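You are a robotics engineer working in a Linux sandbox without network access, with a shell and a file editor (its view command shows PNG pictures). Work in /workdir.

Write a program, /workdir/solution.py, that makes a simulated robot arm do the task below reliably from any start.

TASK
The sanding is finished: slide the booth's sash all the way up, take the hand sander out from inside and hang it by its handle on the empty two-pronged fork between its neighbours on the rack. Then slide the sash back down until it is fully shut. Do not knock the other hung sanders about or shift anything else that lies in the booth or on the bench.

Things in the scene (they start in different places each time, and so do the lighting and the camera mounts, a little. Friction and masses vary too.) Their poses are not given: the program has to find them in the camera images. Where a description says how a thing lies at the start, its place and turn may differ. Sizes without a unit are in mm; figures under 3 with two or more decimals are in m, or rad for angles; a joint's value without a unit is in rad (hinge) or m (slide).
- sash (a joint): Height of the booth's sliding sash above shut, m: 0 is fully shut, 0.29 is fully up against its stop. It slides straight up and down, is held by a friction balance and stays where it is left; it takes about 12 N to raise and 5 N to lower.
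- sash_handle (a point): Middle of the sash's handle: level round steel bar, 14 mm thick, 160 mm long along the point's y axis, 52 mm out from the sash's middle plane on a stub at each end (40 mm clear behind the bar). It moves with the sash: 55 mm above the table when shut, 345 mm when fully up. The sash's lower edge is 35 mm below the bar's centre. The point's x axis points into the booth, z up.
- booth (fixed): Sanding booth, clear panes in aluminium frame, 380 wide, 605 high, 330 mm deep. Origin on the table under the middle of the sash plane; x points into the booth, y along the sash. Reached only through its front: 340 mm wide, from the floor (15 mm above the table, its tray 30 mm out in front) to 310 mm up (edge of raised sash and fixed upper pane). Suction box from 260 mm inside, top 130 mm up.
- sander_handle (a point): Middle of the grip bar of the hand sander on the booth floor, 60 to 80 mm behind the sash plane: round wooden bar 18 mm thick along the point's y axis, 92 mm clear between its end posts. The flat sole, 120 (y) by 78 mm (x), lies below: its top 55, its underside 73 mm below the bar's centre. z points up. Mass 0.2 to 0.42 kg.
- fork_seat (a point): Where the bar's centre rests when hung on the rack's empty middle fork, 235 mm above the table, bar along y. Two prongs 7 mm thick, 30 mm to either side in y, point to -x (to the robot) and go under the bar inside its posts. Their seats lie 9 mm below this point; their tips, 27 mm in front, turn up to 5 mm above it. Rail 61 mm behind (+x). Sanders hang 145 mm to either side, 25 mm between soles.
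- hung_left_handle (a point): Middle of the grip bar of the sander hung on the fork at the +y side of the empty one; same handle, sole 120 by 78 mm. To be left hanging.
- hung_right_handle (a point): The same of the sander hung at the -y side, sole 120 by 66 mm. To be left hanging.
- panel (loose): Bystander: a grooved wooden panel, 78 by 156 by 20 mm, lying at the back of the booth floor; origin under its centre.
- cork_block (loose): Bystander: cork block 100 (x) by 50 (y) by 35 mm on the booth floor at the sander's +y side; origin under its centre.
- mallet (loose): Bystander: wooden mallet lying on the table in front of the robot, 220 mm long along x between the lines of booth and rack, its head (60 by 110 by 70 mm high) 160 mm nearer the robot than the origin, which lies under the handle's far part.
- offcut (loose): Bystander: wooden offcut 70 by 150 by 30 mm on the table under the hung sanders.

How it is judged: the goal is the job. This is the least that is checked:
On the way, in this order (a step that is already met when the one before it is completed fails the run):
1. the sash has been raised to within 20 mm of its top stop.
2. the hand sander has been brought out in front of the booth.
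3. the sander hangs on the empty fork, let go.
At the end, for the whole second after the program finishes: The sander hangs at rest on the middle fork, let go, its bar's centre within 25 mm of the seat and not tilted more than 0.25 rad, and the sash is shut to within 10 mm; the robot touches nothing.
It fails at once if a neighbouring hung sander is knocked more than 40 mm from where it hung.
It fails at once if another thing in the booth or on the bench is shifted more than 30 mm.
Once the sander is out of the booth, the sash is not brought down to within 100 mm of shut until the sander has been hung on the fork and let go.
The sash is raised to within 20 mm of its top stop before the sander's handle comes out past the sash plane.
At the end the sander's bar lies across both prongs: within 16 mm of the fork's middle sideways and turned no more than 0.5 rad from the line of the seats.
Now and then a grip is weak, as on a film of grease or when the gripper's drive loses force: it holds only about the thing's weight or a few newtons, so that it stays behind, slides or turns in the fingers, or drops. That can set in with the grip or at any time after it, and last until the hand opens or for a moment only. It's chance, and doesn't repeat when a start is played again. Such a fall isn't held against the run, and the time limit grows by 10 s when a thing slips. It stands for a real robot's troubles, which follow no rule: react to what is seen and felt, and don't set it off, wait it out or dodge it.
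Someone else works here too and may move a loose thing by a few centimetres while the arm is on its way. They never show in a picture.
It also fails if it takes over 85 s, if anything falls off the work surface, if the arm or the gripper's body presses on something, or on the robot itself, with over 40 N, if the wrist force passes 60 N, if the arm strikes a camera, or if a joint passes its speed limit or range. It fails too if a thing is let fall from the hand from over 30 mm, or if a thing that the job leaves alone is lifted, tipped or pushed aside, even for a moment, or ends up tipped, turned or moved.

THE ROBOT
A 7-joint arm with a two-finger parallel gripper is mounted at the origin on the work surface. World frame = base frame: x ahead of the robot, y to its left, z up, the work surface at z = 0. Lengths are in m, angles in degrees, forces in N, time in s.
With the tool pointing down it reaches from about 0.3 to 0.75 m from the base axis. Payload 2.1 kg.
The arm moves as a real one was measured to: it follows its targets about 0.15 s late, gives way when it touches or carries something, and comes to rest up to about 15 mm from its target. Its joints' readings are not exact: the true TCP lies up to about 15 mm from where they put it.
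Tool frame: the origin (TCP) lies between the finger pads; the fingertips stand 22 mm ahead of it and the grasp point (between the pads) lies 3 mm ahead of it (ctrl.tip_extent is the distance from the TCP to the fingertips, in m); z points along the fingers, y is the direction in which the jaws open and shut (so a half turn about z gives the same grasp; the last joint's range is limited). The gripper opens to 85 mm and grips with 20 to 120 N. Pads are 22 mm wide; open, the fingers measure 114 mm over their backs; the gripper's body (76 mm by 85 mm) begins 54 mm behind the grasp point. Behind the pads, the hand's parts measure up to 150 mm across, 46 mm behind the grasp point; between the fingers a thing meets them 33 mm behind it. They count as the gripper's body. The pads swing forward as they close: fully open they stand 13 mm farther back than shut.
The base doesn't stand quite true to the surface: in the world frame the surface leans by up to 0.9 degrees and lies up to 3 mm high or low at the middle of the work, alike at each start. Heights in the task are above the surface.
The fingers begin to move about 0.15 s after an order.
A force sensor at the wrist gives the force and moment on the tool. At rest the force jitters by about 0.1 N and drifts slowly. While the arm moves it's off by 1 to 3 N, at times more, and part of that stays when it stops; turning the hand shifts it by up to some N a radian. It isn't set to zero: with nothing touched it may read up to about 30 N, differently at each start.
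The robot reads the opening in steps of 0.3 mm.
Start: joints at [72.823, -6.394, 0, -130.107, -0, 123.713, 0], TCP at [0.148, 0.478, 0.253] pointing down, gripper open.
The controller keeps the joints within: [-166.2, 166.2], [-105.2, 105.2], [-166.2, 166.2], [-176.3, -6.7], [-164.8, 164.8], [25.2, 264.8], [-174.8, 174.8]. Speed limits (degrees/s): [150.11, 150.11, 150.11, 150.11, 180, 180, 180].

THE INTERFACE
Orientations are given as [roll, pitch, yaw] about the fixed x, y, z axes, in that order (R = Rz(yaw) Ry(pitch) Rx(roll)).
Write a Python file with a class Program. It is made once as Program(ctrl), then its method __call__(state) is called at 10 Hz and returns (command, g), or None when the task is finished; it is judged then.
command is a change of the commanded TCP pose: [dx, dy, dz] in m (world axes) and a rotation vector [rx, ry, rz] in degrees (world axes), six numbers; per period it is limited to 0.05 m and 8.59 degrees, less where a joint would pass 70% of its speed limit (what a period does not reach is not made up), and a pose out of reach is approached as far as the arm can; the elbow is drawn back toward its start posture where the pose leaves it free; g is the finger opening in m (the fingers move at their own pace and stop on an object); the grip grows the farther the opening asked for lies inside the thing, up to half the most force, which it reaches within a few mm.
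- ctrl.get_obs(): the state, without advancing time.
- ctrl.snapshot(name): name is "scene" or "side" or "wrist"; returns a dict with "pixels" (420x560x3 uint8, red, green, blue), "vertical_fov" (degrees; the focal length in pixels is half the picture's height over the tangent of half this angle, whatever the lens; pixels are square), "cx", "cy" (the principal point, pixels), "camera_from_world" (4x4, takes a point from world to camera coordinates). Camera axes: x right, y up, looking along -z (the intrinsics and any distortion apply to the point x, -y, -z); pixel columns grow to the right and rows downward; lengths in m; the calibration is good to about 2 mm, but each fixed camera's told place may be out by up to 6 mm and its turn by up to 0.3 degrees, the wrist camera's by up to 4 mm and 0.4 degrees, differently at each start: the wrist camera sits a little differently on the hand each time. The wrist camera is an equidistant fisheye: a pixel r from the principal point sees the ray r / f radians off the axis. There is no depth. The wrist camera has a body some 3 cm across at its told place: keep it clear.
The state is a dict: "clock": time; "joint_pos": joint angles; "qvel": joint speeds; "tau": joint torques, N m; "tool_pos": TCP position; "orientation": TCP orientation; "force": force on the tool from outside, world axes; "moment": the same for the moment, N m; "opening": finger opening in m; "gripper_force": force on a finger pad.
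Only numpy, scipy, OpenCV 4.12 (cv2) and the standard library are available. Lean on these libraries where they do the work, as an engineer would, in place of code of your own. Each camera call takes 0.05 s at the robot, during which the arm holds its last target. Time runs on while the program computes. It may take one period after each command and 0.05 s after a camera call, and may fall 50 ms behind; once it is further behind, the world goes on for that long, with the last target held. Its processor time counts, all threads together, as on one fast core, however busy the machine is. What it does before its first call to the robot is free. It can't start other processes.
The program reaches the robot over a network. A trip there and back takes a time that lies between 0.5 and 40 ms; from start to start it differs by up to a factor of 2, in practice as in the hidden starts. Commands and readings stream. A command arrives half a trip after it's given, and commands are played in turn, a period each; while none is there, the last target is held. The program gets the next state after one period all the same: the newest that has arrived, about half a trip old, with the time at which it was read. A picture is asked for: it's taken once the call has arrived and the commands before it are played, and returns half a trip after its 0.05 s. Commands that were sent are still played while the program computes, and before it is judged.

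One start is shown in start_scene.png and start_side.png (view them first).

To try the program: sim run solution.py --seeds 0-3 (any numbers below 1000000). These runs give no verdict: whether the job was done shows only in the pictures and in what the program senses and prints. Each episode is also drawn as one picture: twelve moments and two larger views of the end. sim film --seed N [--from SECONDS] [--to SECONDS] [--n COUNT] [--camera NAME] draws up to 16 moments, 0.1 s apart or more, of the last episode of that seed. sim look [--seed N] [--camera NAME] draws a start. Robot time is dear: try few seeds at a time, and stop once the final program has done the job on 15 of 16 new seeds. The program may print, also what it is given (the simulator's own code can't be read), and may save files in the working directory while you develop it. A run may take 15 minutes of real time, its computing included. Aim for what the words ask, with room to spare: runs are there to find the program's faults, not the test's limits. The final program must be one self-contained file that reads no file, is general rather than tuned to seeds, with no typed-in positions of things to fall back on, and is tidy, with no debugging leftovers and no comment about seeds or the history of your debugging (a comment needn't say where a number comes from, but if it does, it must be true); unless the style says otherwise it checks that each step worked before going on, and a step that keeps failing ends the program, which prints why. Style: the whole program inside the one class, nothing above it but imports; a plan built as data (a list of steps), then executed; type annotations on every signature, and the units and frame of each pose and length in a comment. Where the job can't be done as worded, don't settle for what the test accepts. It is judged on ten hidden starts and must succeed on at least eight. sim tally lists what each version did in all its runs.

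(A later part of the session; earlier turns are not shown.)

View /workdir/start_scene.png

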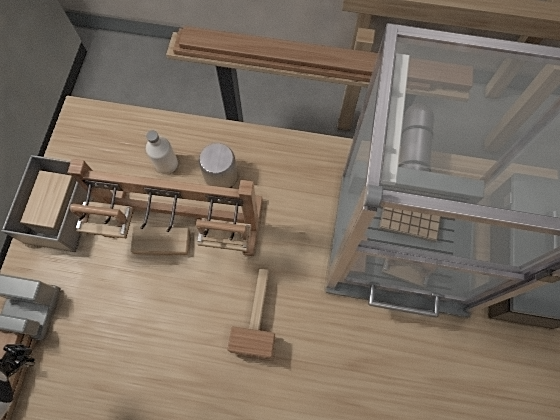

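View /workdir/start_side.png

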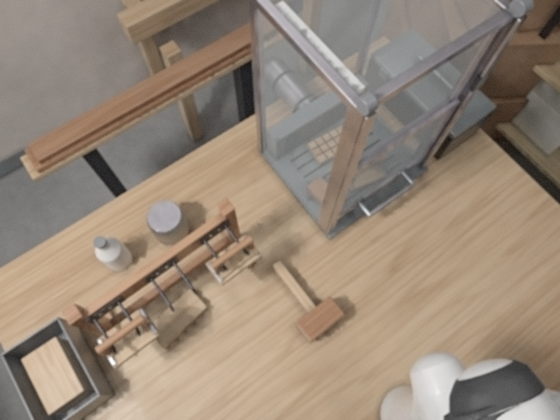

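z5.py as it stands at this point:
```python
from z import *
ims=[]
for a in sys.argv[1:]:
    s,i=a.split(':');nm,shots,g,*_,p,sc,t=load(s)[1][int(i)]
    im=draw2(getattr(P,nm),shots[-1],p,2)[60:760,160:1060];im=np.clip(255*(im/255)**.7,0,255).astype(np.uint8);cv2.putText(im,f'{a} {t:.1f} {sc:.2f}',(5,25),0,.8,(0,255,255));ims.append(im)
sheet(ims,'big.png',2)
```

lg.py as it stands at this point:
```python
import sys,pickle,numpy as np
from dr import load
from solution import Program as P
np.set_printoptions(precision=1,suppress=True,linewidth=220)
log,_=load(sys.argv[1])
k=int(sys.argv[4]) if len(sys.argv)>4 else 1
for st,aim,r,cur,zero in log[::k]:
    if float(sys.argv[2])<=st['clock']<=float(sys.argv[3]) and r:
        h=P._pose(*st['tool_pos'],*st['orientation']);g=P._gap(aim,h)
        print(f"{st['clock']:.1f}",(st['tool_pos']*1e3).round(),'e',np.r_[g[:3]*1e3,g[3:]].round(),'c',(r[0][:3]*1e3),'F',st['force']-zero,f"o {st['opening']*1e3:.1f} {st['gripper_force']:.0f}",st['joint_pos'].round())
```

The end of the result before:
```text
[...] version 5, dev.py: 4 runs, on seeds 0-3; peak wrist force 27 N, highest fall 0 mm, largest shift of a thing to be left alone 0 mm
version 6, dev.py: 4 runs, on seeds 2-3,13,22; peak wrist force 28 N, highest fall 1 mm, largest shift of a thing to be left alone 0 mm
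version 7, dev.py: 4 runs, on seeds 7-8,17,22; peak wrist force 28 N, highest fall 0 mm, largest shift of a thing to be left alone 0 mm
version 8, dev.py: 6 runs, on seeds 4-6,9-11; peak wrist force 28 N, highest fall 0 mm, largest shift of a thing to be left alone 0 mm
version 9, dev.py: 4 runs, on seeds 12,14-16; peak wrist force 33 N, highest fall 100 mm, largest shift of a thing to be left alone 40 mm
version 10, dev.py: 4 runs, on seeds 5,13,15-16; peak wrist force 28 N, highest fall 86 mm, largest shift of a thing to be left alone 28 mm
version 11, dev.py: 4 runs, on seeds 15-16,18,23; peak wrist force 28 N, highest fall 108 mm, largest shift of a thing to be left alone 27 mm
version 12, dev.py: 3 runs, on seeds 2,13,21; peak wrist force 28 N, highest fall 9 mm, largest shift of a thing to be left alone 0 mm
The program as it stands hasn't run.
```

```bash
cd /workdir && sed -n 234,580p solution.py
```

```bash
cd /workdir && cat last.log
```

```text
            speed = min(speed + 0.03, float(np.clip(3 * (left - way * self._unseen()[2]), 0.04, 0.14)))
            give = np.clip(given + 1.5e-4 * (force[:2] - np.clip(force[:2], -5, 5)), -0.012, 0.012) - given
            given += give
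            turn = np.clip(self._sash_pitch() - pitch, -2, 2)
            pitch += turn
            yield from self._send(np.r_[give, way * speed * self.PERIOD, turn * self.handle[:3, 1]])
        raise self.Setback("the sash did not arrive")

    def _leave_handle(self) -> Action:
        """Lets go of the handle, backs off and sees where it is."""
        yield from self._relax()
        yield from self._open()
        yield from self._move(self.aim @ self._pose(0, 0, -0.05), speed=0.15, settle=0.03)
        yield from self._face_handle()
        yield from self._see_handle(14, 75)

    def _return_to_booth(self) -> Action:
        """Crosses in front of rack and booth and finds the raised handle again."""
        yield from self._face_handle(self._tool(self._pose(self._lane() - 0.04, 0, 0.41), 38))
        yield from self._see_handle(21, 21)

    def _see_handle(self, sideways: float, upward: float) -> Action:
        """Looks for the handle within so many mm of where it is thought to be, and places the booth by it."""
        view = yield from self._look()
        self.handle = self._level(self._find("sash handle", self.HANDLE, [view], self.handle,
                                             (sideways, sideways, upward, 0.7, 0.7, 2), (3.5, 3.5, 3.5, 9, 9, 9)))
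        self.booth = self.handle @ self._pose(-self.HANDLE_X, 0, self.booth[2, 3] - self.handle[2, 3])

    def _face_handle(self, *by_way_of: np.ndarray) -> Action:
        """Goes to where the wrist camera sees the whole handle between the open fingers."""
        self.grip = self.OPEN
        yield from self._move(*by_way_of, self._tool(self.handle, self._sash_pitch() + 3, 0, -0.03, 0.015, back=0.085))

    def _sash_pitch(self) -> float:
        """Pitch for the handle: steeper low down, to keep the wrist off the bench."""
        pitch = np.interp(self.handle[2, 3], (self.HANDLE_SHUT, self.HANDLE_UP), (45, 32))
        return self._pitch_for(self.handle, pitch, 0.035)

    # -------------------------------------------------------- steps: the sander

    def _pick(self) -> Action:
        """Finds the sander, wherever it stands, grips its bar in the middle and lifts it a little."""
        if self.held is not None:
            return
        self.grip = self.WIDE
        yield from self._locate_sander()
        for _ in range(3):  # until it is found where it was last seen, for it may be moved meanwhile
            frame, pitch = self._grasp_frame()
            yield from self._move(self._tool(frame, pitch, 0, -0.025, back=0.08), speed=0.18)
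            before = self.sander
            if not self._see_sander((yield from self._look()), self._level(before), (48, 48, 6, 18), (6, 6, 6, 6)):
                raise self.Setback("cannot see the sander from close by")
            if np.linalg.norm((self.sander - before)[:3, 3]) < 0.015:
                break
        frame, pitch = self._grasp_frame()
        grasp = self._tool(frame, pitch)
        self._tare()
        try:
            yield from self._move(self._tool(frame, pitch, back=0.04), grasp, speed=0.08, settle=0.0025, limit=10)
            yield from self._close(0.018)
            self.held = np.linalg.inv(grasp) @ frame
            yield from self._move(self._pose(0, 0, 0.022) @ self.aim, speed=0.06, settle=0.005)
            self._see_held((yield from self._look()))
            if not self._well_held(0.012):
                raise self.Setback("the sander sits badly in the fingers")
        except self.Setback:
            if self.held is not None:
                yield from self._lower(grasp)
            yield from self._let_go()
            raise

    def _locate_sander(self) -> Action:
        """Looks for the sander round the place where it was last known, on the fork, in the booth or on the bench."""
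        last = self._level(self.sander)
        if self._at_fork(last):
            return
        if self._in_booth(last):
            pitch = 40 if self.side > 0 else 33
            below_handle = [self._tool(self.booth, pitch, -0.125, -0.01, 0.27)] if self.aim[2, 3] > 0.3 else []
            spot = self.booth @ self._pose(0.06, 0, 0)
            looks = [([*below_handle, self._tool(spot, pitch, -0.12, y, 0.17)], spot) for y in (-0.03, 0.02, -0.09)]
        else:
            spots = [self._pose(last[0, 3], last[1, 3] + y, 0) for y in (0, 0.11, -0.11)]
            looks = [([self._tool(spot, 58, 0, -0.035, self.BAR, back=0.19)], spot) for spot in spots]
        for path, spot in looks:
            yield from self._move(*path)
            guess = spot @ self._pose(0, 0, self.FLOOR + self.BAR)
            if self._see_sander((yield from self._look()), guess, (112, 112, 20, 90), (8, 8, 15, 9)):
                return
        raise self.Setback("cannot see the sander standing on its sole")

    def _see_sander(self, view: SimpleNamespace, guess: np.ndarray, reach: Sequence, step: Sequence) -> bool:
        """Looks for the sander, upright or else propped up on something; `reach` and `step` are in x, y, z, yaw."""
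        found, score = self._fit(self.SANDER, [view], guess, np.insert(reach, 3, (2, 2)), np.insert(step, 3, (9, 9)))
        if score < 0.65:
            tilted, better = self._fit(self.SANDER, [view], found, (24, 16, 16, 18, 27, 12), (8, 8, 8, 9, 9, 12))
            if better > score + 0.1:
                found, score = tilted, better
        if score < 0.44:
            return False
        self.sander = found
        return True

    def _grasp_frame(self) -> tuple[np.ndarray, float]:
        """The frame to grip the sander in, and the pitch. The jaws make up any turn that is left."""
        local = np.linalg.inv(self.booth) @ self.sander
        x, y, z = local[:3, 3]
        pitch = 42
        if abs(y) < 0.3:  # the wrist must pass under the handle; its hub points up when the booth is at -y
            pitches = np.arange(25.0, 80.0)
            room = ((self.HANDLE_UP - z) * np.cos(np.radians(pitches))
                    - (x - self.HANDLE_X) * np.sin(np.radians(pitches)))
            pitch = min(pitch, pitches[room > (0.118 if self.side > 0 else 0.155)].max(initial=pitches[0]))
        turn, lean = np.degrees([np.arctan2(-local[0, 1], local[1, 1]), np.arcsin(local[2, 1])])

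        def cost(yaw: float) -> float:
            camera = (self._tool(self._pose(x, y, z, 0, 0, yaw), pitch) @ self.mount)[:3, 3]
            near_post = self._in_booth(self.sander) and camera[0] > -0.045
            return abs(yaw - turn) + 2000 * near_post * max(0, abs(camera[1]) - 0.143)

        most = 20 if self._in_booth(self.sander) else 30
        yaw = min(np.arange(-most, most + 0.1, 0.5), key=cost)
        frame = self.booth @ self._pose(x, y, z, lean, 0, yaw)
        return frame, self._pitch_for(frame, pitch, 0.08)

    def _carry(self) -> Action:
        """Brings the held sander out from wherever it is to the front of the fork."""
        now = self.aim @ self.held
        in_booth, at_rack = np.linalg.inv(self.booth) @ now, np.linalg.inv(self.fork) @ now
        if self._in_booth(now, out=0.095):
            x, y = in_booth[:2, 3]
            path = [self.booth @ self._pose(min(x, -0.02), y, 0.12), self.booth @ self._pose(-0.095, y, 0.17)]
        elif self._at_fork(now):
            path = [self.fork @ self._pose(x, at_rack[1, 3], self.OVER_TIPS) for x in (at_rack[0, 3], -0.09)]
        else:  # out from under the rack, then up and over the mallet
            under_rack = abs(at_rack[1, 3]) < 0.3
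            clear = now.copy()
            clear[:3, 3] -= self.fork[:3, 0] * under_rack * max(0, at_rack[0, 3] + 0.11)
            path = [clear, self._pose(0, 0, max(0, 0.17 - now[2, 3])) @ clear]
        pitch = self._held_pitch()
        goal = self.fork @ self._pose(-0.115, 0, np.interp(pitch, (30, 42, 70), (-0.015, 0, 0.04)))
        if path[-1][1, 3] * self.side > 0:
            path.append(self._pose(self._lane(), 0, 0.23))
        yield from self._move(*(frame @ np.linalg.inv(self.held) for frame in [*path, goal]), speed=0.18)

    def _hang(self) -> Action:
        """Passes the bar over the prongs' tips, sets it down on their seats and lets go."""
        view = yield from self._look()
        yield from self._check_hold(view)
        self.fork = self._level(self._find("fork", self.FORK, [view], self.fork,
                                           (28, 28, 24, 1, 1, 3), (4, 4, 4, 9, 9, 9)))
        yield from self._move(self._holding_at(-0.065, self.OVER_TIPS), speed=0.1, settle=0.003)
        yield from self._check_hold((yield from self._look()))
        self._tare()
        try:
            yield from self._move(self._holding_at(-0.06, self.OVER_TIPS), self._holding_at(0, self.OVER_TIPS),
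                                  speed=0.06, settle=0.003, limit=8)
            if not (yield from self._lower(self._holding_at(0, -0.014))):
                raise self.Setback("the prongs were not felt")
            if (np.linalg.inv(self.fork) @ self.hand @ self.held)[2, 3] > 0.012:
                raise self.Setback("it rests on something above the seats")
        except self.Setback:
            if self.held is not None:
                raise
            print("The sander slipped out over the fork.")
        yield from self._let_go()
        yield from self._check_hung()

    def _check_hold(self, view: SimpleNamespace) -> Action:
        """Measures the hold; if it will not do for hanging, sets the sander on the bench to be gripped anew."""
        self._see_held(view)
        if self._well_held(0.015) and 20 < self._held_pitch() < 74:
            return
        pitch = np.clip(self._held_pitch(), 35, 90)
        yield from self._move(*(self._tool(self.fork, pitch, -0.135, 0, z - self.SEAT) for z in (0.22, 0.115)),
                              speed=0.15)
        yield from self._lower(self._tool(self.fork, pitch, -0.135, 0, 0.05 - self.SEAT))
        yield from self._let_go()
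        raise self.Setback("the hold would not do, so the sander was set down")

    def _check_hung(self) -> Action:
        """Sees whether the sander hangs squarely on the seats."""
        yield from self._move(self._tool(self.fork, max(38, self._pitch_of(self.aim)), 0, -0.025, back=0.085),
                              speed=0.15)
        view = yield from self._look()
        self.sander, score = self._fit(self.SANDER, [view], self.fork, (30, 30, 20, 14, 8, 24), (5, 5, 5, 15, 9, 8))
        if score < 0.38:
            self.sander = self.fork @ self._pose(-0.05, 0, self.BAR - self.SEAT)  # look for it below
            raise self.Setback("the sander is not on the fork")
        off = np.abs(self._gap(np.linalg.inv(self.fork) @ self.sander, np.eye(4)))
        if (off > (0.018, 0.014, 0.014, 11, 11, 20)).any():
            raise self.Setback("the sander hangs askew")

    def _see_held(self, view: SimpleNamespace) -> None:
        """Measures how the sander sits in the fingers, from the half of it that the wrist camera sees."""
        turned = np.eye(4)
        turned[:3, :3] = self._tool(turned, self._held_pitch())[:3, :3].T
        bar = view.tool @ self.held @ turned.T
        found = self._find("sander in the hand", self.SANDER._replace(halves=(self.side,)), [view], bar,
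                           (36, 1.5, 24, 48, 24, 0.7), (4, 9, 4, 6, 6, 9), base=turned, trust=0.06)
        self.held = np.linalg.inv(view.tool) @ found

    def _well_held(self, within: float) -> bool:
        """Whether the bar's middle is so near the grasp point, and the bar lies roughly across the fingers."""
        along, _, deep = self.held[:3, 3] - (0, 0, 0.003)
        return max(abs(along), abs(deep)) < within and abs(self.held[2, 1]) < 0.37

    def _holding_at(self, x: float, z: float) -> np.ndarray:
        """TCP pose that puts the held sander upright at x, z in the fork's frame.

        The fingers go between the prongs and the posts outside them, so an off-centre grip is shared out.
        """
        to_tool = np.linalg.inv(self.held)
        return self.fork @ self._pose(x, -to_tool[1, 3] / 2, z) @ to_tool

    def _lower(self, goal: np.ndarray) -> Action:
        """Lowers the TCP toward `goal` until the sander is borne; returns whether it is."""
        self._tare()
        return (yield from self._move(goal, speed=0.03, settle=0.003, until=lambda: self._force()[2] > 3.5))

    def _let_go(self) -> Action:
        """Opens the hand and draws it back along the fingers."""
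        if self.held is not None:
            self.sander, self.held = self.hand @ self.held, None
        yield from self._open()
        yield from self._move(self.aim @ self._pose(0, 0, -0.045), speed=0.1, settle=0.012)

    def _in_booth(self, pose: np.ndarray, out: float = 0.04) -> bool:
        """Whether a pose lies in the booth, or less than `out` in front of it."""
        x, y, _ = (np.linalg.inv(self.booth) @ pose)[:3, 3]
        return x > -out and abs(y) < 0.19

    def _at_fork(self, pose: np.ndarray) -> bool:
        """Whether a pose lies on the middle fork or just in front of it."""
        x, y, z = (np.linalg.inv(self.fork) @ pose)[:3, 3]
        return x > -0.075 and abs(y) < 0.08 and z > -0.05

    def _lane(self) -> float:
        """World x at which the tilted sander passes clear of the booth's and the rack's inner ends."""
        booth = self.booth @ [-0.09, -0.19 * self.side, 0, 1]
        rack = self.fork @ [-0.10, 0.2 * self.side, 0, 1]
        return float(min(booth[0], rack[0]))

    # --------------------------------------------------------------- geometry

    @staticmethod
    def _pose(x: float, y: float, z: float, roll: float = 0, pitch: float = 0, yaw: float = 0) -> np.ndarray:
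        pose = np.eye(4)
        pose[:3, :3] = Rotation.from_euler("xyz", (roll, pitch, yaw), degrees=True).as_matrix()
        pose[:3, 3] = x, y, z
        return pose

    def _level(self, pose: np.ndarray) -> np.ndarray:
        """The same place and heading, upright."""
        return self._pose(*pose[:3, 3], 0, 0, np.degrees(np.arctan2(-pose[0, 1], pose[1, 1])))

    def _tool(self, frame: np.ndarray, pitch: float, x: float = 0, y: float = 0, z: float = 0,
              back: float = 0) -> np.ndarray:
        """TCP pose with the jaws across a bar along the frame's y axis.

        The grasp point is `back` short of the point x, y, z of `frame`; y counts
        toward the wrist camera's side.
        """
        return (frame @ self._pose(x, y * self.side, z, 0, pitch + 90, 0)
                @ self._pose(0, 0, -0.003 - back, 0, 0, -90 * self.side))

    def _pitch_of(self, tool: np.ndarray) -> float:
        """The pitch of a TCP pose in the frame that it is given in."""
        return float(np.degrees(np.arctan2(-tool[2, 2], -self.side * tool[2, 1])))

    def _held_pitch(self) -> float:
        """The hand's pitch when the held sander is upright."""
        return self._pitch_of(np.linalg.inv(self.held))

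    def _unfolded(self, tool: np.ndarray, back: float = 0) -> np.ndarray:
        """The TCP pose, tipped down just so far that the wrist keeps clear of the robot's shoulder.

        That also holds with the hand drawn back along its fingers by up to `back`.
        """
        tips = np.arange(0, max(92 - self._pitch_of(tool), 1))
        poses = self._shifted(tool, np.outer(tips, (0, 0, 0, -self.side, 0, 0)))
        # The wrist lies 258 mm behind the TCP and 88 mm off the tool's axis: under it, and up to 30 mm to one side.
        x, y, z, _ = np.array([poses @ (0, 0.088 * self.side, -0.258 - b, 1) for b in np.linspace(0, back, 3)]).T
        span = np.linalg.norm([x, np.maximum(np.abs(y) - 0.03, 0), z - self.SHOULDER], axis=0).min(axis=1)
        return poses[np.flatnonzero(span < 0.245).max(initial=0)]

    def _pitch_for(self, frame: np.ndarray, pitch: float, back: float) -> float:
        """The least pitch from `pitch` on with which the arm can come from `back` away and grip a bar at `frame`."""
        return self._pitch_of(self._unfolded(self._tool(frame, pitch), back))

    @staticmethod
    def _gap(goal: np.ndarray, start: np.ndarray) -> np.ndarray:
        """The command that leads from one pose to another: m and degrees, world axes."""
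        turn = Rotation.from_matrix(goal[:3, :3] @ start[:3, :3].T).as_rotvec(degrees=True)
        return np.r_[goal[:3, 3] - start[:3, 3], turn]

    def _between(self, start: np.ndarray, end: np.ndarray) -> np.ndarray:
        """Poses at most 4 cm apart on the straight way from `start`, up to and including `end`."""
        gap = self._gap(end, start)
        shares = np.linspace(0, 1, int(np.linalg.norm(gap[:3]) / 0.04) + 2)[1:, None]
        poses = np.tile(start, (len(shares), 1, 1))
        poses[:, :3, :3] = Rotation.from_rotvec(shares * gap[3:], degrees=True).as_matrix() @ start[:3, :3]
        poses[:, :3, 3] += shares * gap[:3]
        return poses

    # ----------------------------------------------------------------- motion

    def _send(self, command: np.ndarray) -> Action:
        scale = max(1.0, np.linalg.norm(command[:3]) / 0.048, np.linalg.norm(command[3:]) / 8.5)
        self.sent.appendleft(command / scale)
        yield command / scale, self.grip

    def _unseen(self) -> np.ndarray:
        """The part of the commands sent that the readings do not show yet."""
        return self.UNSEEN @ np.array(self.sent)

    def _tare(self) -> None:
        self.zero = np.array(self.state["force"])

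    def _force(self) -> np.ndarray:
        return self.state["force"] - self.zero

    def _move(self, *poses: np.ndarray, speed: float = 0.25, arm: float = 0.36, settle: float = 0.006,
              limit: float = 15, until: Callable[[], bool] | None = None) -> Action:
        """Leads the TCP through `poses` at `speed` (m/s), to within `settle` of the last.

        The hand turns no faster than would move a point `arm` away at that speed.
        Returns True if `until` stopped it early. A force over `limit` or a lost sander is a setback.
        """
        knots = np.array([self.aim, *(self._unfolded(pose) for start, end in itertools.pairwise([self.aim, *poses])
                                      for pose in self._between(start, end))])
        gaps = [self._gap(b, a) for a, b in itertools.pairwise(knots)]
        ways = [max(np.linalg.norm(gap[:3]), arm * np.radians(np.linalg.norm(gap[3:])), 1e-5) for gap in gaps]
        times = np.cumsum([0, *ways]) / speed
        turns = Slerp(times, Rotation.from_matrix(knots[:, :3, :3]))
        now, pace, waited = 0.0, 0.0, 0
        while True:
            if self.held is not None and self.state["opening"] < self.EMPTY:
                self.sander, self.held = self.hand @ self.held, None
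                if not self._at_fork(self.sander):
                    self.sander[2, 3] = self.BAR
                yield from self._halt()
                raise self.Setback("the sander slipped out of the fingers")
            if until and until():
                yield from self._halt()
                return True
            if np.linalg.norm(self._force()) > limit:
```

```text
seed 13: ran (28.81 s, 2.17 s of it while the program computed)
  peaks (forces smoothed over 0.04 s; joint_speed as a share of its limit): {'wrist_N': 15.17, 'joint_speed': 0.67}
  printed:
    0.0 == survey [  73.   -6.    0. -130.    0.  124.   -0.]
    FILE d/run_3672bea983.pkl
    0.1   PADS [ 145.8  478.1  252.  -180.     0.3   72.8] d [-0.  -1.8 -1.   0.   0.   0. ] 0.68
    0.1   BOOTH [ 493.6 -153.4   -0.8    0.1    0.2   -2.2] d [ -56.4 -153.4   -0.8    0.1    0.2   -2.2] 0.66
    0.1   RACK [533.4 304.9 234.7   0.   -0.   -7.6] d [-16.6 304.9  -0.3   0.   -0.   -7.6] 0.62
    0.1 == go to the booth [  73.   -6.    0. -130.   -0.  124.    0.]
    5.1   HANDLE [ 450.6 -158.7  124.8   -0.3   -0.3   -1.1] d [ 9.2 -7.  20.6 -0.3 -0.3  1.1] 0.91
    6.0   HANDLE [ 450.4 -157.5  124.5   -0.2   -0.3   -1. ] d [-0.3  1.2 -0.3 -0.2 -0.3  0.1] 0.9
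    6.0 == raise the sash [  21.  -37.  -52. -165.  -47.  157.  -78.]
    inject c 9.3
    12.1   HANDLE [ 461.5 -172.8  253.1   -0.    -0.1   -1.1] d [ 11.4 -15.1 -49.4  -0.   -0.1  -0.1] 0.27
    12.1 s: could not raise the sash: cannot see the sash handle
    12.1 == raise the sash [  -1.  -60.  -24. -167.  -13.  151. -103.]
    17.2   HANDLE [ 435.5 -152.2  280.8    0.1    0.1   -1.8] d [-14.9   5.  -21.7   0.1   0.1  -0.7] 0.25
    17.2 s: could not raise the sash: cannot see the sash handle
    17.2 == raise the sash [  -4.  -59.  -21. -167.   -8.  151. -106.]
    22.4   HANDLE [ 455.3 -156.2  259.6   -0.2    0.    -0.2] d [  4.9   1.3 -42.9  -0.2   0.    0.9] 0.25
    22.4 s: could not raise the sash: cannot see the sash handle
    22.4 == raise the sash [  -6.  -59.  -19. -167.   -4.  152. -108.]
    27.4   HANDLE [ 471.2 -171.   333.1   -0.1   -0.6   -0.6] d [ 21.  -13.2  30.6  -0.1  -0.6   0.4] 0.27
    27.4 s: could not raise the sash: cannot see the sash handle
    Giving up: 'raise the sash' failed 4 times.
seed 2: ran (72.46 s, 7.67 s of it while the program computed)
  peaks (forces smoothed over 0.04 s; joint_speed as a share of its limit): {'wrist_N': 26.63, 'joint_speed': 0.68}
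  printed:
    0.0 == survey [  73.   -6.    0. -130.   -0.  124.    0.]
    FILE d/run_737c6404b2.pkl
    0.1   PADS [ 148.1  480.5  249.6 -180.     0.3   72.8] d [ 2.9 -0.4  1.3  0.   0.   0. ] 0.67
    0.1   BOOTH [468.4 223.4  -3.    0.2   0.3  -3.8] d [-81.6 223.4  -3.    0.2   0.3  -3.8] 0.58
    0.1   RACK [ 478.2 -258.8  234.6    0.     0.    -2.9] d [ -71.8 -258.8   -0.4    0.     0.    -2.9] 0.5
    0.1 == go to the booth [  73.   -6.    0. -130.    0.  124.    0.]
    4.6   HANDLE [416.8 220.6 107.1   0.1  -0.8  -2.7] d [ 0.7 -6.3  5.1  0.1 -0.8  1.1] 0.98
    5.7   HANDLE [416.8 220.7 106.5   0.1  -0.8  -2.7] d [ 0.   0.1 -0.6  0.1 -0.8  0.1] 0.96
    5.7 == raise the sash [   8.  -29.   30. -170.   -6.  164.  135.]
    inject c 10.1
    13.0   HANDLE [405.1 228.7 225.3   0.    0.2  -3.2] d [-12.1   7.5 -77.2   0.    0.2  -0.6] 0.57
    13.0 s: could not raise the sash: the handle slipped out of the fingers
    13.0 == raise the sash [  19.  -61.   23. -169.  -19.  150.  143.]
    18.9   HANDLE [418.5 219.1 204.1   0.2  -0.7  -2.9] d [ 13.9  -8.8 -21.2   0.2  -0.7   0.4] 0.88
    18.9 s: could not raise the sash: the fingers shut to 0 mm, not on the bar
    18.9 == raise the sash [  23.  -48.   19. -169.  -20.  149.  147.]
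    26.7   HANDLE [418.1 217.2 351.2   0.2  -0.9  -2.6] d [-0.3 -1.9 -1.2  0.2 -0.9  0.2] 0.81
    26.7 == pick up the sander [  21.  -64.   20. -167.  -27.  147.  148.]
    29.0   SANDER [529.3 166.4  95.9   1.   -1.5   1.8] d [  1.4 -45.6  10.9   1.   -1.5   4.5] 0.87
    30.7   SANDER [526.4 165.6  91.2   0.5  -1.8   1.1] d [-2.9 -0.8 -4.7  0.5 -1.8 -0.8] 0.95
    34.1   SANDER [532.6 165.7 105.1   0.5   2.1   1.2] d [-0.2  0.6  9.  -2.3 -0.5 -0.2] 0.9
    34.1 == carry it to the rack [ -89.  -51.  110. -154.  -18.  221.  157.]
    inject a 35.0
    35.8 s: could not carry it to the rack: the sander slipped out of the fingers
    35.8 == pick up the sander [ -48.  -29.   78. -169.  -18.  195.  150.]
    36.5   SANDER [587.3 238.  109.7   0.5  -0.7  -1.1] d [56.1 28.6 24.7  0.5 -0.7  1.5] 0.54
    36.5   SANDER [590.3 236.4 101.2   1.1  -5.6   1. ] d [ 2.9 -1.6 -8.5  0.6 -4.9  2.2] 0.55
    38.9   SANDER [589.2 240.6 106.4   0.1   0.4  -1.8] d [ 1.8  2.6 -3.3  0.1  0.4 -0.7] 0.51
    38.9   SANDER [594.8 240.8  90.5  -1.6  -8.2  -3.7] d [  5.7   0.3 -15.9  -1.8  -8.6  -1.8] 0.52
    43.8 s: could not pick up the sander: the fingers shut to 0 mm, not on the bar
    43.8 == pick up the sander [ -79.  -65.  111. -145.   -4.  213.  164.]
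    45.3   SANDER [610.6 228.1  84.1  -1.1   0.4  -3.4] d [79.8 19.8 -0.9 -1.1  0.4 -0.8] 0.48
    45.3   SANDER [594.6 235.9  93.7   2.2  -8.5   3.1] d [-16.5   6.7   9.7   3.2  -9.1   6.4] 0.52
    47.5   SANDER [608.6 241.   81.6  -0.   -0.4  -2.6] d [-2.7 12.7 -2.4 -0.  -0.4  0.8] 0.46
    47.5   SANDER [597.3 240.9  88.5  -1.5  -8.3  -3.3] d [-11.2  -0.6   6.9  -1.5  -7.9  -0.7] 0.55
    52.2 s: could not pick up the sander: the fingers shut to 0 mm, not on the bar
    52.2 == pick up the sander [ -84.  -66.  114. -140.   -5.  211.  165.]
    53.8   SANDER [587.5 237.9 106.9   0.6  -1.6  -1.6] d [56.3 28.5 21.9  0.6 -1.6  1.1] 0.58
    53.8   SANDER [587.  237.  107.1   1.4  -2.1  -0.5] d [-0.5 -1.   0.2  0.8 -0.5  1.1] 0.58
    56.0   SANDER [589.5 240.6 107.    0.3   0.8  -1.9] d [ 1.9  2.7  0.1  0.3  0.8 -0.3] 0.51
    56.0   SANDER [589.9 240.5 106.9   0.3   1.1  -2. ] d [ 0.3  0.  -0.1 -0.   0.3 -0.1] 0.51
    60.5 s: could not pick up the sander: the fingers shut to 0 mm, not on the bar
    60.5 == pick up the sander [ -79.  -65.  111. -145.   -3.  212.  165.]
    62.0   SANDER [610.4 228.5  84.2  -1.2   0.5  -3.3] d [79.6 20.2 -0.8 -1.2  0.5 -0.7] 0.48
    62.0   SANDER [598.  236.5  91.6   2.2  -8.1   2.9] d [-12.9   7.1   7.5   3.4  -8.6   6.1] 0.53
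    64.3   SANDER [608.5 240.9  81.6  -0.   -0.5  -2.6] d [-2.6 12.3 -2.6 -0.  -0.5  0.7] 0.46
    64.3   SANDER [597.9 240.7  87.9  -1.1  -8.1  -2.7] d [-10.5  -0.7   6.4  -1.   -7.6  -0. ] 0.56
    65.4   SANDER [576.4 250.2  83.2   0.1   1.6  -1.5] d [-22.    8.5  -4.7   0.1   1.6   1.3] 0.46
    65.4   SANDER [579.2 251.2  73.4  -0.8  -2.3  -1.8] d [ 3.1  1.  -9.7 -0.9 -3.9 -0.3] 0.48
    66.6   SANDER [578.  251.1  81.   -0.6   1.4  -2.1] d [ 1.7  0.9 -2.2 -0.6  1.4 -0.5] 0.46
    66.6   SANDER [578.9 251.3  80.6  -0.9   1.9  -2.5] d [ 0.9  0.2 -0.4 -0.4  0.5 -0.5] 0.47
    71.2 s: could not pick up the sander: the fingers shut to 0 mm, not on the bar
    Giving up: 'pick up the sander' failed 4 times.
seed 21: ran (66.34 s, 3.36 s of it while the program computed)
  peaks (forces smoothed over 0.04 s; joint_speed as a share of its limit): {'wrist_N': 27.88, 'joint_speed': 0.72}
  printed:
    0.0 == survey [  73.   -6.    0. -130.    0.  124.    0.]
    FILE d/run_8dc83d7226.pkl
    0.1   PADS [ 147.3  476.6  251.3 -180.     0.3   72.8] d [-1.1 -0.  -0.4  0.   0.   0. ] 0.72
    0.1   BOOTH [580.1 237.6   0.8   0.3   0.1  -3.7] d [ 30.1 237.6   0.8   0.3   0.1  -3.7] 0.67
    0.1   RACK [ 569.6 -234.1  234.6    0.    -0.   -10.3] d [  19.6 -234.1   -0.4    0.    -0.   -10.3] 0.6
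    0.1 == go to the booth [  73.   -6.    0. -130.    0.  124.   -0.]
    4.8   HANDLE [531.5 236.4 106.2  -0.1  -0.3  -2.5] d [ 3.7 -4.4  0.4 -0.1 -0.3  1.2] 1.19
    6.0   HANDLE [528.6 237.5 103.8  -0.   -0.3  -2.4] d [-3.   1.  -2.4 -0.  -0.3  0.1] 1.16
    6.0 == raise the sash [ -53.  -35.   81. -160.  -27.  193.  159.]
    inject c 9.7
    12.5   HANDLE [519.3 232.7 224.6  -0.1   0.1  -2.6] d [ -9.   -5.2 -83.2  -0.1   0.1  -0.2] 0.85
    12.5 s: could not raise the sash: the handle slipped out of the fingers
    12.5 == raise the sash [  -8.  -41.   37. -158.  -20.  170.  142.]
    18.7   HANDLE [530.7 237.4 203.3   0.   -0.2  -2.2] d [ 11.1   5.2 -21.3   0.   -0.2   0.4] 1.26
    18.7 s: could not raise the sash: the fingers shut to 0 mm, not on the bar
    18.7 == raise the sash [ -17.  -37.   49. -163.  -16.  178.  144.]
    26.0   HANDLE [531.  234.9 350.2   0.1  -0.8  -1.7] d [ 0.4 -2.5 -1.6  0.1 -0.8  0.5] 1.12
    26.0 == pick up the sander [  -5.  -44.   34. -156.  -18.  166.  138.]
    27.7   SANDER [640.8 222.6  90.6  -0.2   0.2  -8.9] d [-1.9 -9.   1.7 -0.2  0.2 -7.2] 0.93
    29.0   SANDER [641.8 221.6  90.9  -0.3  -0.8  -9.3] d [ 1.1 -0.9  0.4 -0.3 -0.8 -0.4] 0.85
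    32.3   SANDER [644.2 223.9 111.    1.   -0.1  -8.9] d [-0.9 -0.1  0.5  0.2 -0.5  0.2] 0.89
    32.3 == carry it to the rack [-101.  -50.  119. -128.  -18.  195.  163.]
    inject a 33.0
    33.8 s: could not carry it to the rack: the sander slipped out of the fingers
    33.8 == pick up the sander [ -61.  -40.   88. -160.  -20.  201.  156.]
    35.5   SANDER [514.2 222.2  86.4   0.3  -2.7 -13.7] d [ 24.8   5.9  -1.6   0.3  -2.7 -13.7] 0.62
    35.5   SANDER [507.2 223.   86.2   1.3 -10.7 -12.7] d [-6.9 -0.9  0.2  1.  -8.   1.1] 0.76
    38.0   SANDER [511.8 224.   81.1   1.   -2.2 -12.4] d [ 4.3  2.  -5.1  1.  -2.2  0.1] 0.6
    38.0   SANDER [494.6 226.4  91.8   1.9 -16.5 -12.5] d [-16.9  -1.1  11.4   0.9 -14.3   0.1] 0.75
    41.3   SANDER [501.5 229.8 110.9   2.9 -14.1 -13.5] d [-0.9 -1.   5.3 13.3  0.6  0.2] 0.87
    41.3 == carry it to the rack [ -70.  -49.  107. -152.  -11.  197.  171.]
    45.8 == hang it [   6.  -25.  -37. -159.   -9.  170.   76.]
    46.4   SANDER [ 457.3 -212.1  252.2    0.6    0.9   -9.8] d [ 0.1 -0.1  1.2 -0.5 -0.6  0. ] 0.65
    46.4   FORK [ 570.  -235.4  238.3   -0.3   -0.4   -9.7] d [ 0.6 -1.2  3.7 -0.3 -0.4  0.6] 0.97
    48.9   SANDER [ 507.3 -224.9  268.4   -0.8   -0.6  -10.4] d [-0.3  0.1 -1.   0.3  0.9  0.1] 0.65
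    53.6   SANDER [ 563.2 -233.9  250.8    1.4   -5.2   -7.8] d [-6.9  0.4 12.6  1.4 -5.2  1.9] 0.53
    53.6 == return to the booth [ -14.  -14.  -12. -142.   23.  161.   53.]
    57.3   HANDLE [531.3 234.8 350.1   0.1  -1.2  -2. ] d [ 0.2 -0.1 -0.1  0.1 -1.2 -0.3] 1.23
    57.3 == shut the sash [ -14.  -47.   43. -156.   10.  167.  117.]
    64.9   HANDLE [527.4 238.5  56.2   0.1  -0.5  -2. ] d [-4.   3.5 -1.8  0.1 -0.5 -0. ] 1.13
    Done: the sander hangs on the fork and the sash is shut.
seed 2 drawn, picture: /workdir/pics/film_61_2.png
seed 13 drawn, picture: /workdir/pics/film_61_13.png
seed 21 drawn, picture: /workdir/pics/film_61_21.png
3 run
```

```bash
cd /workdir && export OMP_NUM_THREADS=1; python z5.py 2:11 2:13 2:15 21:10; cat z.py | head -60; python lg.py 13 8.5 12.2
```

View /workdir/big.png

View /workdir/pics/film_61_2.png

```text
import sys
from dr import *
def draw2(shape,shot,p,k=3,col=(0,255,0),im=None):
    v=P._view(*shot)
    if im is None: im=cv2.resize(shot[0]['pixels'][:,:,::-1],None,fx=k,fy=k,interpolation=cv2.INTER_CUBIC)
    u,w,_,_=P._outline(P._sample(P.Shape(shape.edges),2.5,np.eye(4)),v,p[None])
    for a,b in zip(u[0],w[0]):
        if 0<=a<559 and 0<=b<419: cv2.circle(im,(int((a+.5)*k),int((b+.5)*k)),1,col,-1)
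    return im
if __name__=='__main__':
  ims=[]
  for a in sys.argv[1:]:
    s,i,*j=a.split(':');F=load(s)[1];nm,shots,g,*_,p,sc,t=F[int(i)]
    if j: p=F[int(j[0])][-3]
    ims.append(draw2(getattr(P,nm),shots[-1],p)[180:1140,480:1380])
  sheet(ims,'big.png',2)
8.5 [ 449. -158.  126.] e [ 0.  1.  1.  0. -0.  0.] c [0. 0. 0.] F [ 0.1 -0.6 -1.3] o 12.2 59 [  70.  -13. -100. -164.  -15.  196. -108.]
8.6 [ 449. -158.  126.] e [ 0.  1.  1.  0. -0.  0.] c [0. 0. 3.] F [ 0.9 -0.8 -2.5] o 12.2 59 [  69.  -14.  -99. -164.  -14.  196. -108.]
8.7 [ 449. -158.  126.] e [-0.  1.  1.  0. -0.  0.] c [0. 0. 6.] F [ 1.4 -1.2 -3.3] o 12.2 59 [  69.  -14.  -99. -164.  -13.  196. -109.]
8.8 [ 449. -158.  127.] e [-0.  1. -0.  0. -0.  0.] c [0.3 0.  9. ] F [  7.1  -2.9 -13.5] o 12.2 58 [  69.  -14.  -98. -164.  -13.  196. -109.]
8.9 [ 449. -158.  130.] e [-0.  1. -3.  0.  0.  0.] c [ 0.2  0.  12. ] F [  6.6  -3.1 -13.4] o 12.2 58 [  66.  -14.  -96. -164.  -13.  196. -109.]
9.0 [ 449. -158.  136.] e [-0.  1. -9.  1.  0. -0.] c [ 0.3  0.  14. ] F [  6.7  -2.9 -14. ] o 12.2 58 [  61.  -14.  -90. -164.  -13.  195. -109.]
9.1 [ 449. -159.  143.] e [ -0.   1. -16.   1.  -0.  -0.] c [ 0.1  0.  14. ] F [  5.6  -3.2 -13.8] o 12.2 59 [  54.  -14.  -83. -164.  -13.  193. -109.]
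9.2 [ 449. -159.  152.] e [ -0.   1. -25.   1.  -0.  -0.] c [ 0.  0. 14.] F [  5.3  -2.4 -13.9] o 12.2 59 [  46.  -14.  -75. -164.  -13.  191. -109.]
9.3 [ 449. -159.  161.] e [ -1.   1. -34.   1.  -1.  -0.] c [ 0.  0. 14.] F [  4.8  -2.9 -14.2] o 12.2 59 [  38.  -15.  -67. -164.  -13.  189. -108.]
9.4 [ 449. -159.  171.] e [ -1.   2. -45.   1.  -1.   0.] c [ 0.  0. 14.] F [  3.2  -1.6 -14.4] o 12.2 59 [  31.  -16.  -59. -164.  -13.  186. -107.]
9.5 [ 449. -159.  183.] e [ -1.   2. -56.   1.  -1.  -0.] c [ 0.  0. 14.] F [-3.  -0.9 -8.8] o 16.6 4 [  26.  -17.  -54. -164.  -13.  184. -107.]
9.6 [ 450. -159.  196.] e [ -1.   1. -69.   1.  -0.  -0.] c [ 0.  0. 14.] F [-3.7 -0.4 -8.7] o 31.5 4 [  22.  -20.  -50. -164.  -14.  182. -107.]
9.7 [ 450. -158.  211.] e [ -1.   1. -84.   1.   1.  -1.] c [ 0.  0. 14.] F [-0.5 -0.5 -2.7] o 40.0 0 [  18.  -22.  -47. -164.  -14.  180. -107.]
9.8 [ 457. -159.  238.] e [  -9.    2. -111.    1.    3.   -1.] c [ 0.  0. 14.] F [-1.  -0.3  1.4] o 40.0 0 [  16.  -25.  -44. -163.  -14.  178. -106.]
9.9 [ 460. -159.  260.] e [ -12.    1. -133.    1.    5.   -1.] c [ 0.  0. 14.] F [ 0.5 -0.3 -0.4] o 40.0 0 [  14.  -28.  -42. -163.  -14.  176. -106.]
10.0 [ 460. -159.  276.] e [ -11.    2. -149.    1.    6.   -1.] c [ 0.   0.  12.6] F [-0.4  0.7 -0.4] o 40.0 0 [  13.  -31.  -40. -163.  -14.  175. -106.]
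10.1 [ 460. -161.  290.] e [ -12.    3. -163.    1.    8.   -1.] c [0.  0.  8.6] F [ 0.1 -0.7  0.1] o 35.3 0 [  12.  -33.  -40. -163.  -14.  174. -106.]
10.2 [ 460. -161.  303.] e [ -12.    4. -176.    1.    9.   -0.] c [0.  0.  6.2] F [ 0.8  0.4 -0.5] o 20.3 0 [  11.  -34.  -39. -163.  -14.  174. -106.]
10.3 [ 460. -161.  313.] e [0. 0. 0. 0. 0. 0.] c [0. 0. 0.] F [-0.8 -0.6 -0.1] o 5.4 0 [  11.  -36.  -38. -163.  -14.  174. -106.]
10.4 [ 458. -160.  320.] e [ 2. -1. -7. -0.  1.  0.] c [0. 0. 0.] F [-0.4 -0.7 -0.6] o 0.0 0 [  10.  -37.  -38. -163.  -14.  174. -106.]
10.5 [ 456. -159.  323.] e [  3.  -2. -11.  -1.   2.   0.] c [0. 0. 0.] F [-0.5 -0.6  0.1] o 4.7 0 [  10.  -38.  -38. -164.  -14.  174. -106.]
10.6 [ 455. -158.  324.] e [  5.  -3. -11.  -1.   2.  -0.] c [0. 0. 0.] F [-0.1 -0.7 -0.6] o 19.7 0 [  10.  -39.  -38. -164.  -14.  174. -106.]
10.7 [ 455. -157.  323.] e [  5.  -3. -11.  -1.   2.  -0.] c [0. 0. 0.] F [ 0.1 -0.3 -0.9] o 34.6 0 [  10.  -39.  -38. -164.  -14.  174. -106.]
10.8 [ 455. -157.  323.] e [-3.  0.  3.  0.  0.  0.] c [-3.3  0.   3.1] F [ 0.3 -0.3 -1.1] o 47.5 0 [  10.  -39.  -38. -164.  -14.  174. -106.]
10.9 [ 455. -157.  323.] e [-10.  -0.   9.   0.   0.  -0.] c [-6.7  0.   6.2] F [ 0.5 -0.2 -0.9] o 48.1 0 [  10.  -39.  -38. -164.  -14.  174. -106.]
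11.0 [ 455. -158.  324.] e [-19.   1.  18.   0.   0.   0.] c [-10.5   0.2   9.6] F [ 0.2  0.  -1.6] o 48.1 0 [  10.  -39.  -38. -164.  -14.  174. -106.]
11.1 [ 453. -159.  328.] e [-28.   2.  23.   0.   0.   0.] c [-11.1   0.8   9.1] F [ 0.4 -0.1 -1.4] o 48.1 0 [   9.  -39.  -37. -164.  -14.  174. -106.]
11.2 [ 449. -161.  335.] e [-30.   4.  22.   1.   1.   1.] c [-8.4  1.3  5.8] F [ 1.2  0.1 -2. ] o 48.1 0 [   7.  -40.  -36. -164.  -14.  174. -106.]
11.3 [ 441. -163.  344.] e [-23.   6.  14.   1.   1.   1.] c [-2.5  1.6  0.3] F [ 0.9  0.4 -0.5] o 48.1 0 [   6.  -43.  -35. -165.  -14.  171. -106.]
11.4 [ 431. -163.  354.] e [-17.  11.   7.   0.   1.   1.] c [-4.7  6.2  2.3] F [ 0.8 -0.7  0.5] o 48.1 0 [   4.  -46.  -33. -165.  -14.  167. -106.]
11.5 [ 421. -161.  361.] e [-16.  18.   8.  -0.   2.   1.] c [-7.8 10.2  5.8] F [-0.8 -0.5 -0.3] o 48.1 0 [   3.  -49.  -33. -166.  -14.  165. -106.]
11.6 [ 414. -155.  363.] e [-19.  23.  15.  -1.   3.  -0.] c [-9.3 10.8  8.5] F [-0.4 -1.3 -1.5] o 52.5 0 [   2.  -52.  -32. -166.  -14.  163. -106.]
11.7 [ 410. -145.  365.] e [-19.  18.  17.  -0.   3.  -1.] c [-4.2  3.1  4.3] F [-0.3 -1.2 -2.2] o 67.1 0 [   2.  -53.  -31. -167.  -14.  161. -106.]
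11.8 [ 404. -133.  370.] e [-13.   7.  12.   0.   2.  -2.] c [-0.5 -2.5  0.4] F [ 0.1  0.7 -1. ] o 80.7 0 [   1.  -55.  -28. -167.  -13.  157. -105.]
11.9 [ 397. -124.  377.] e [-6. -3.  5.  1.  1. -2.] c [ 0.1 -2.6 -0.5] F [ 0.6  1.2 -0.6] o 85.1 0 [   0.  -57.  -25. -167.  -13.  154. -103.]
12.0 [ 391. -123.  383.] e [-0. -4. -1.  1.  1. -1.] c [0. 0. 0.] F [-0.2  0.8 -0.8] o 85.1 0 [  -1.  -59.  -24. -167.  -13.  152. -103.]
12.1 [ 388. -127.  384.] e [ 5. -1. -5.  1.  1. -1.] c [ 2.7 -1.3 -3.2] F [0. 0. 0.] o 85.1 0 [  -1.  -60.  -24. -167.  -13.  151. -103.]
```

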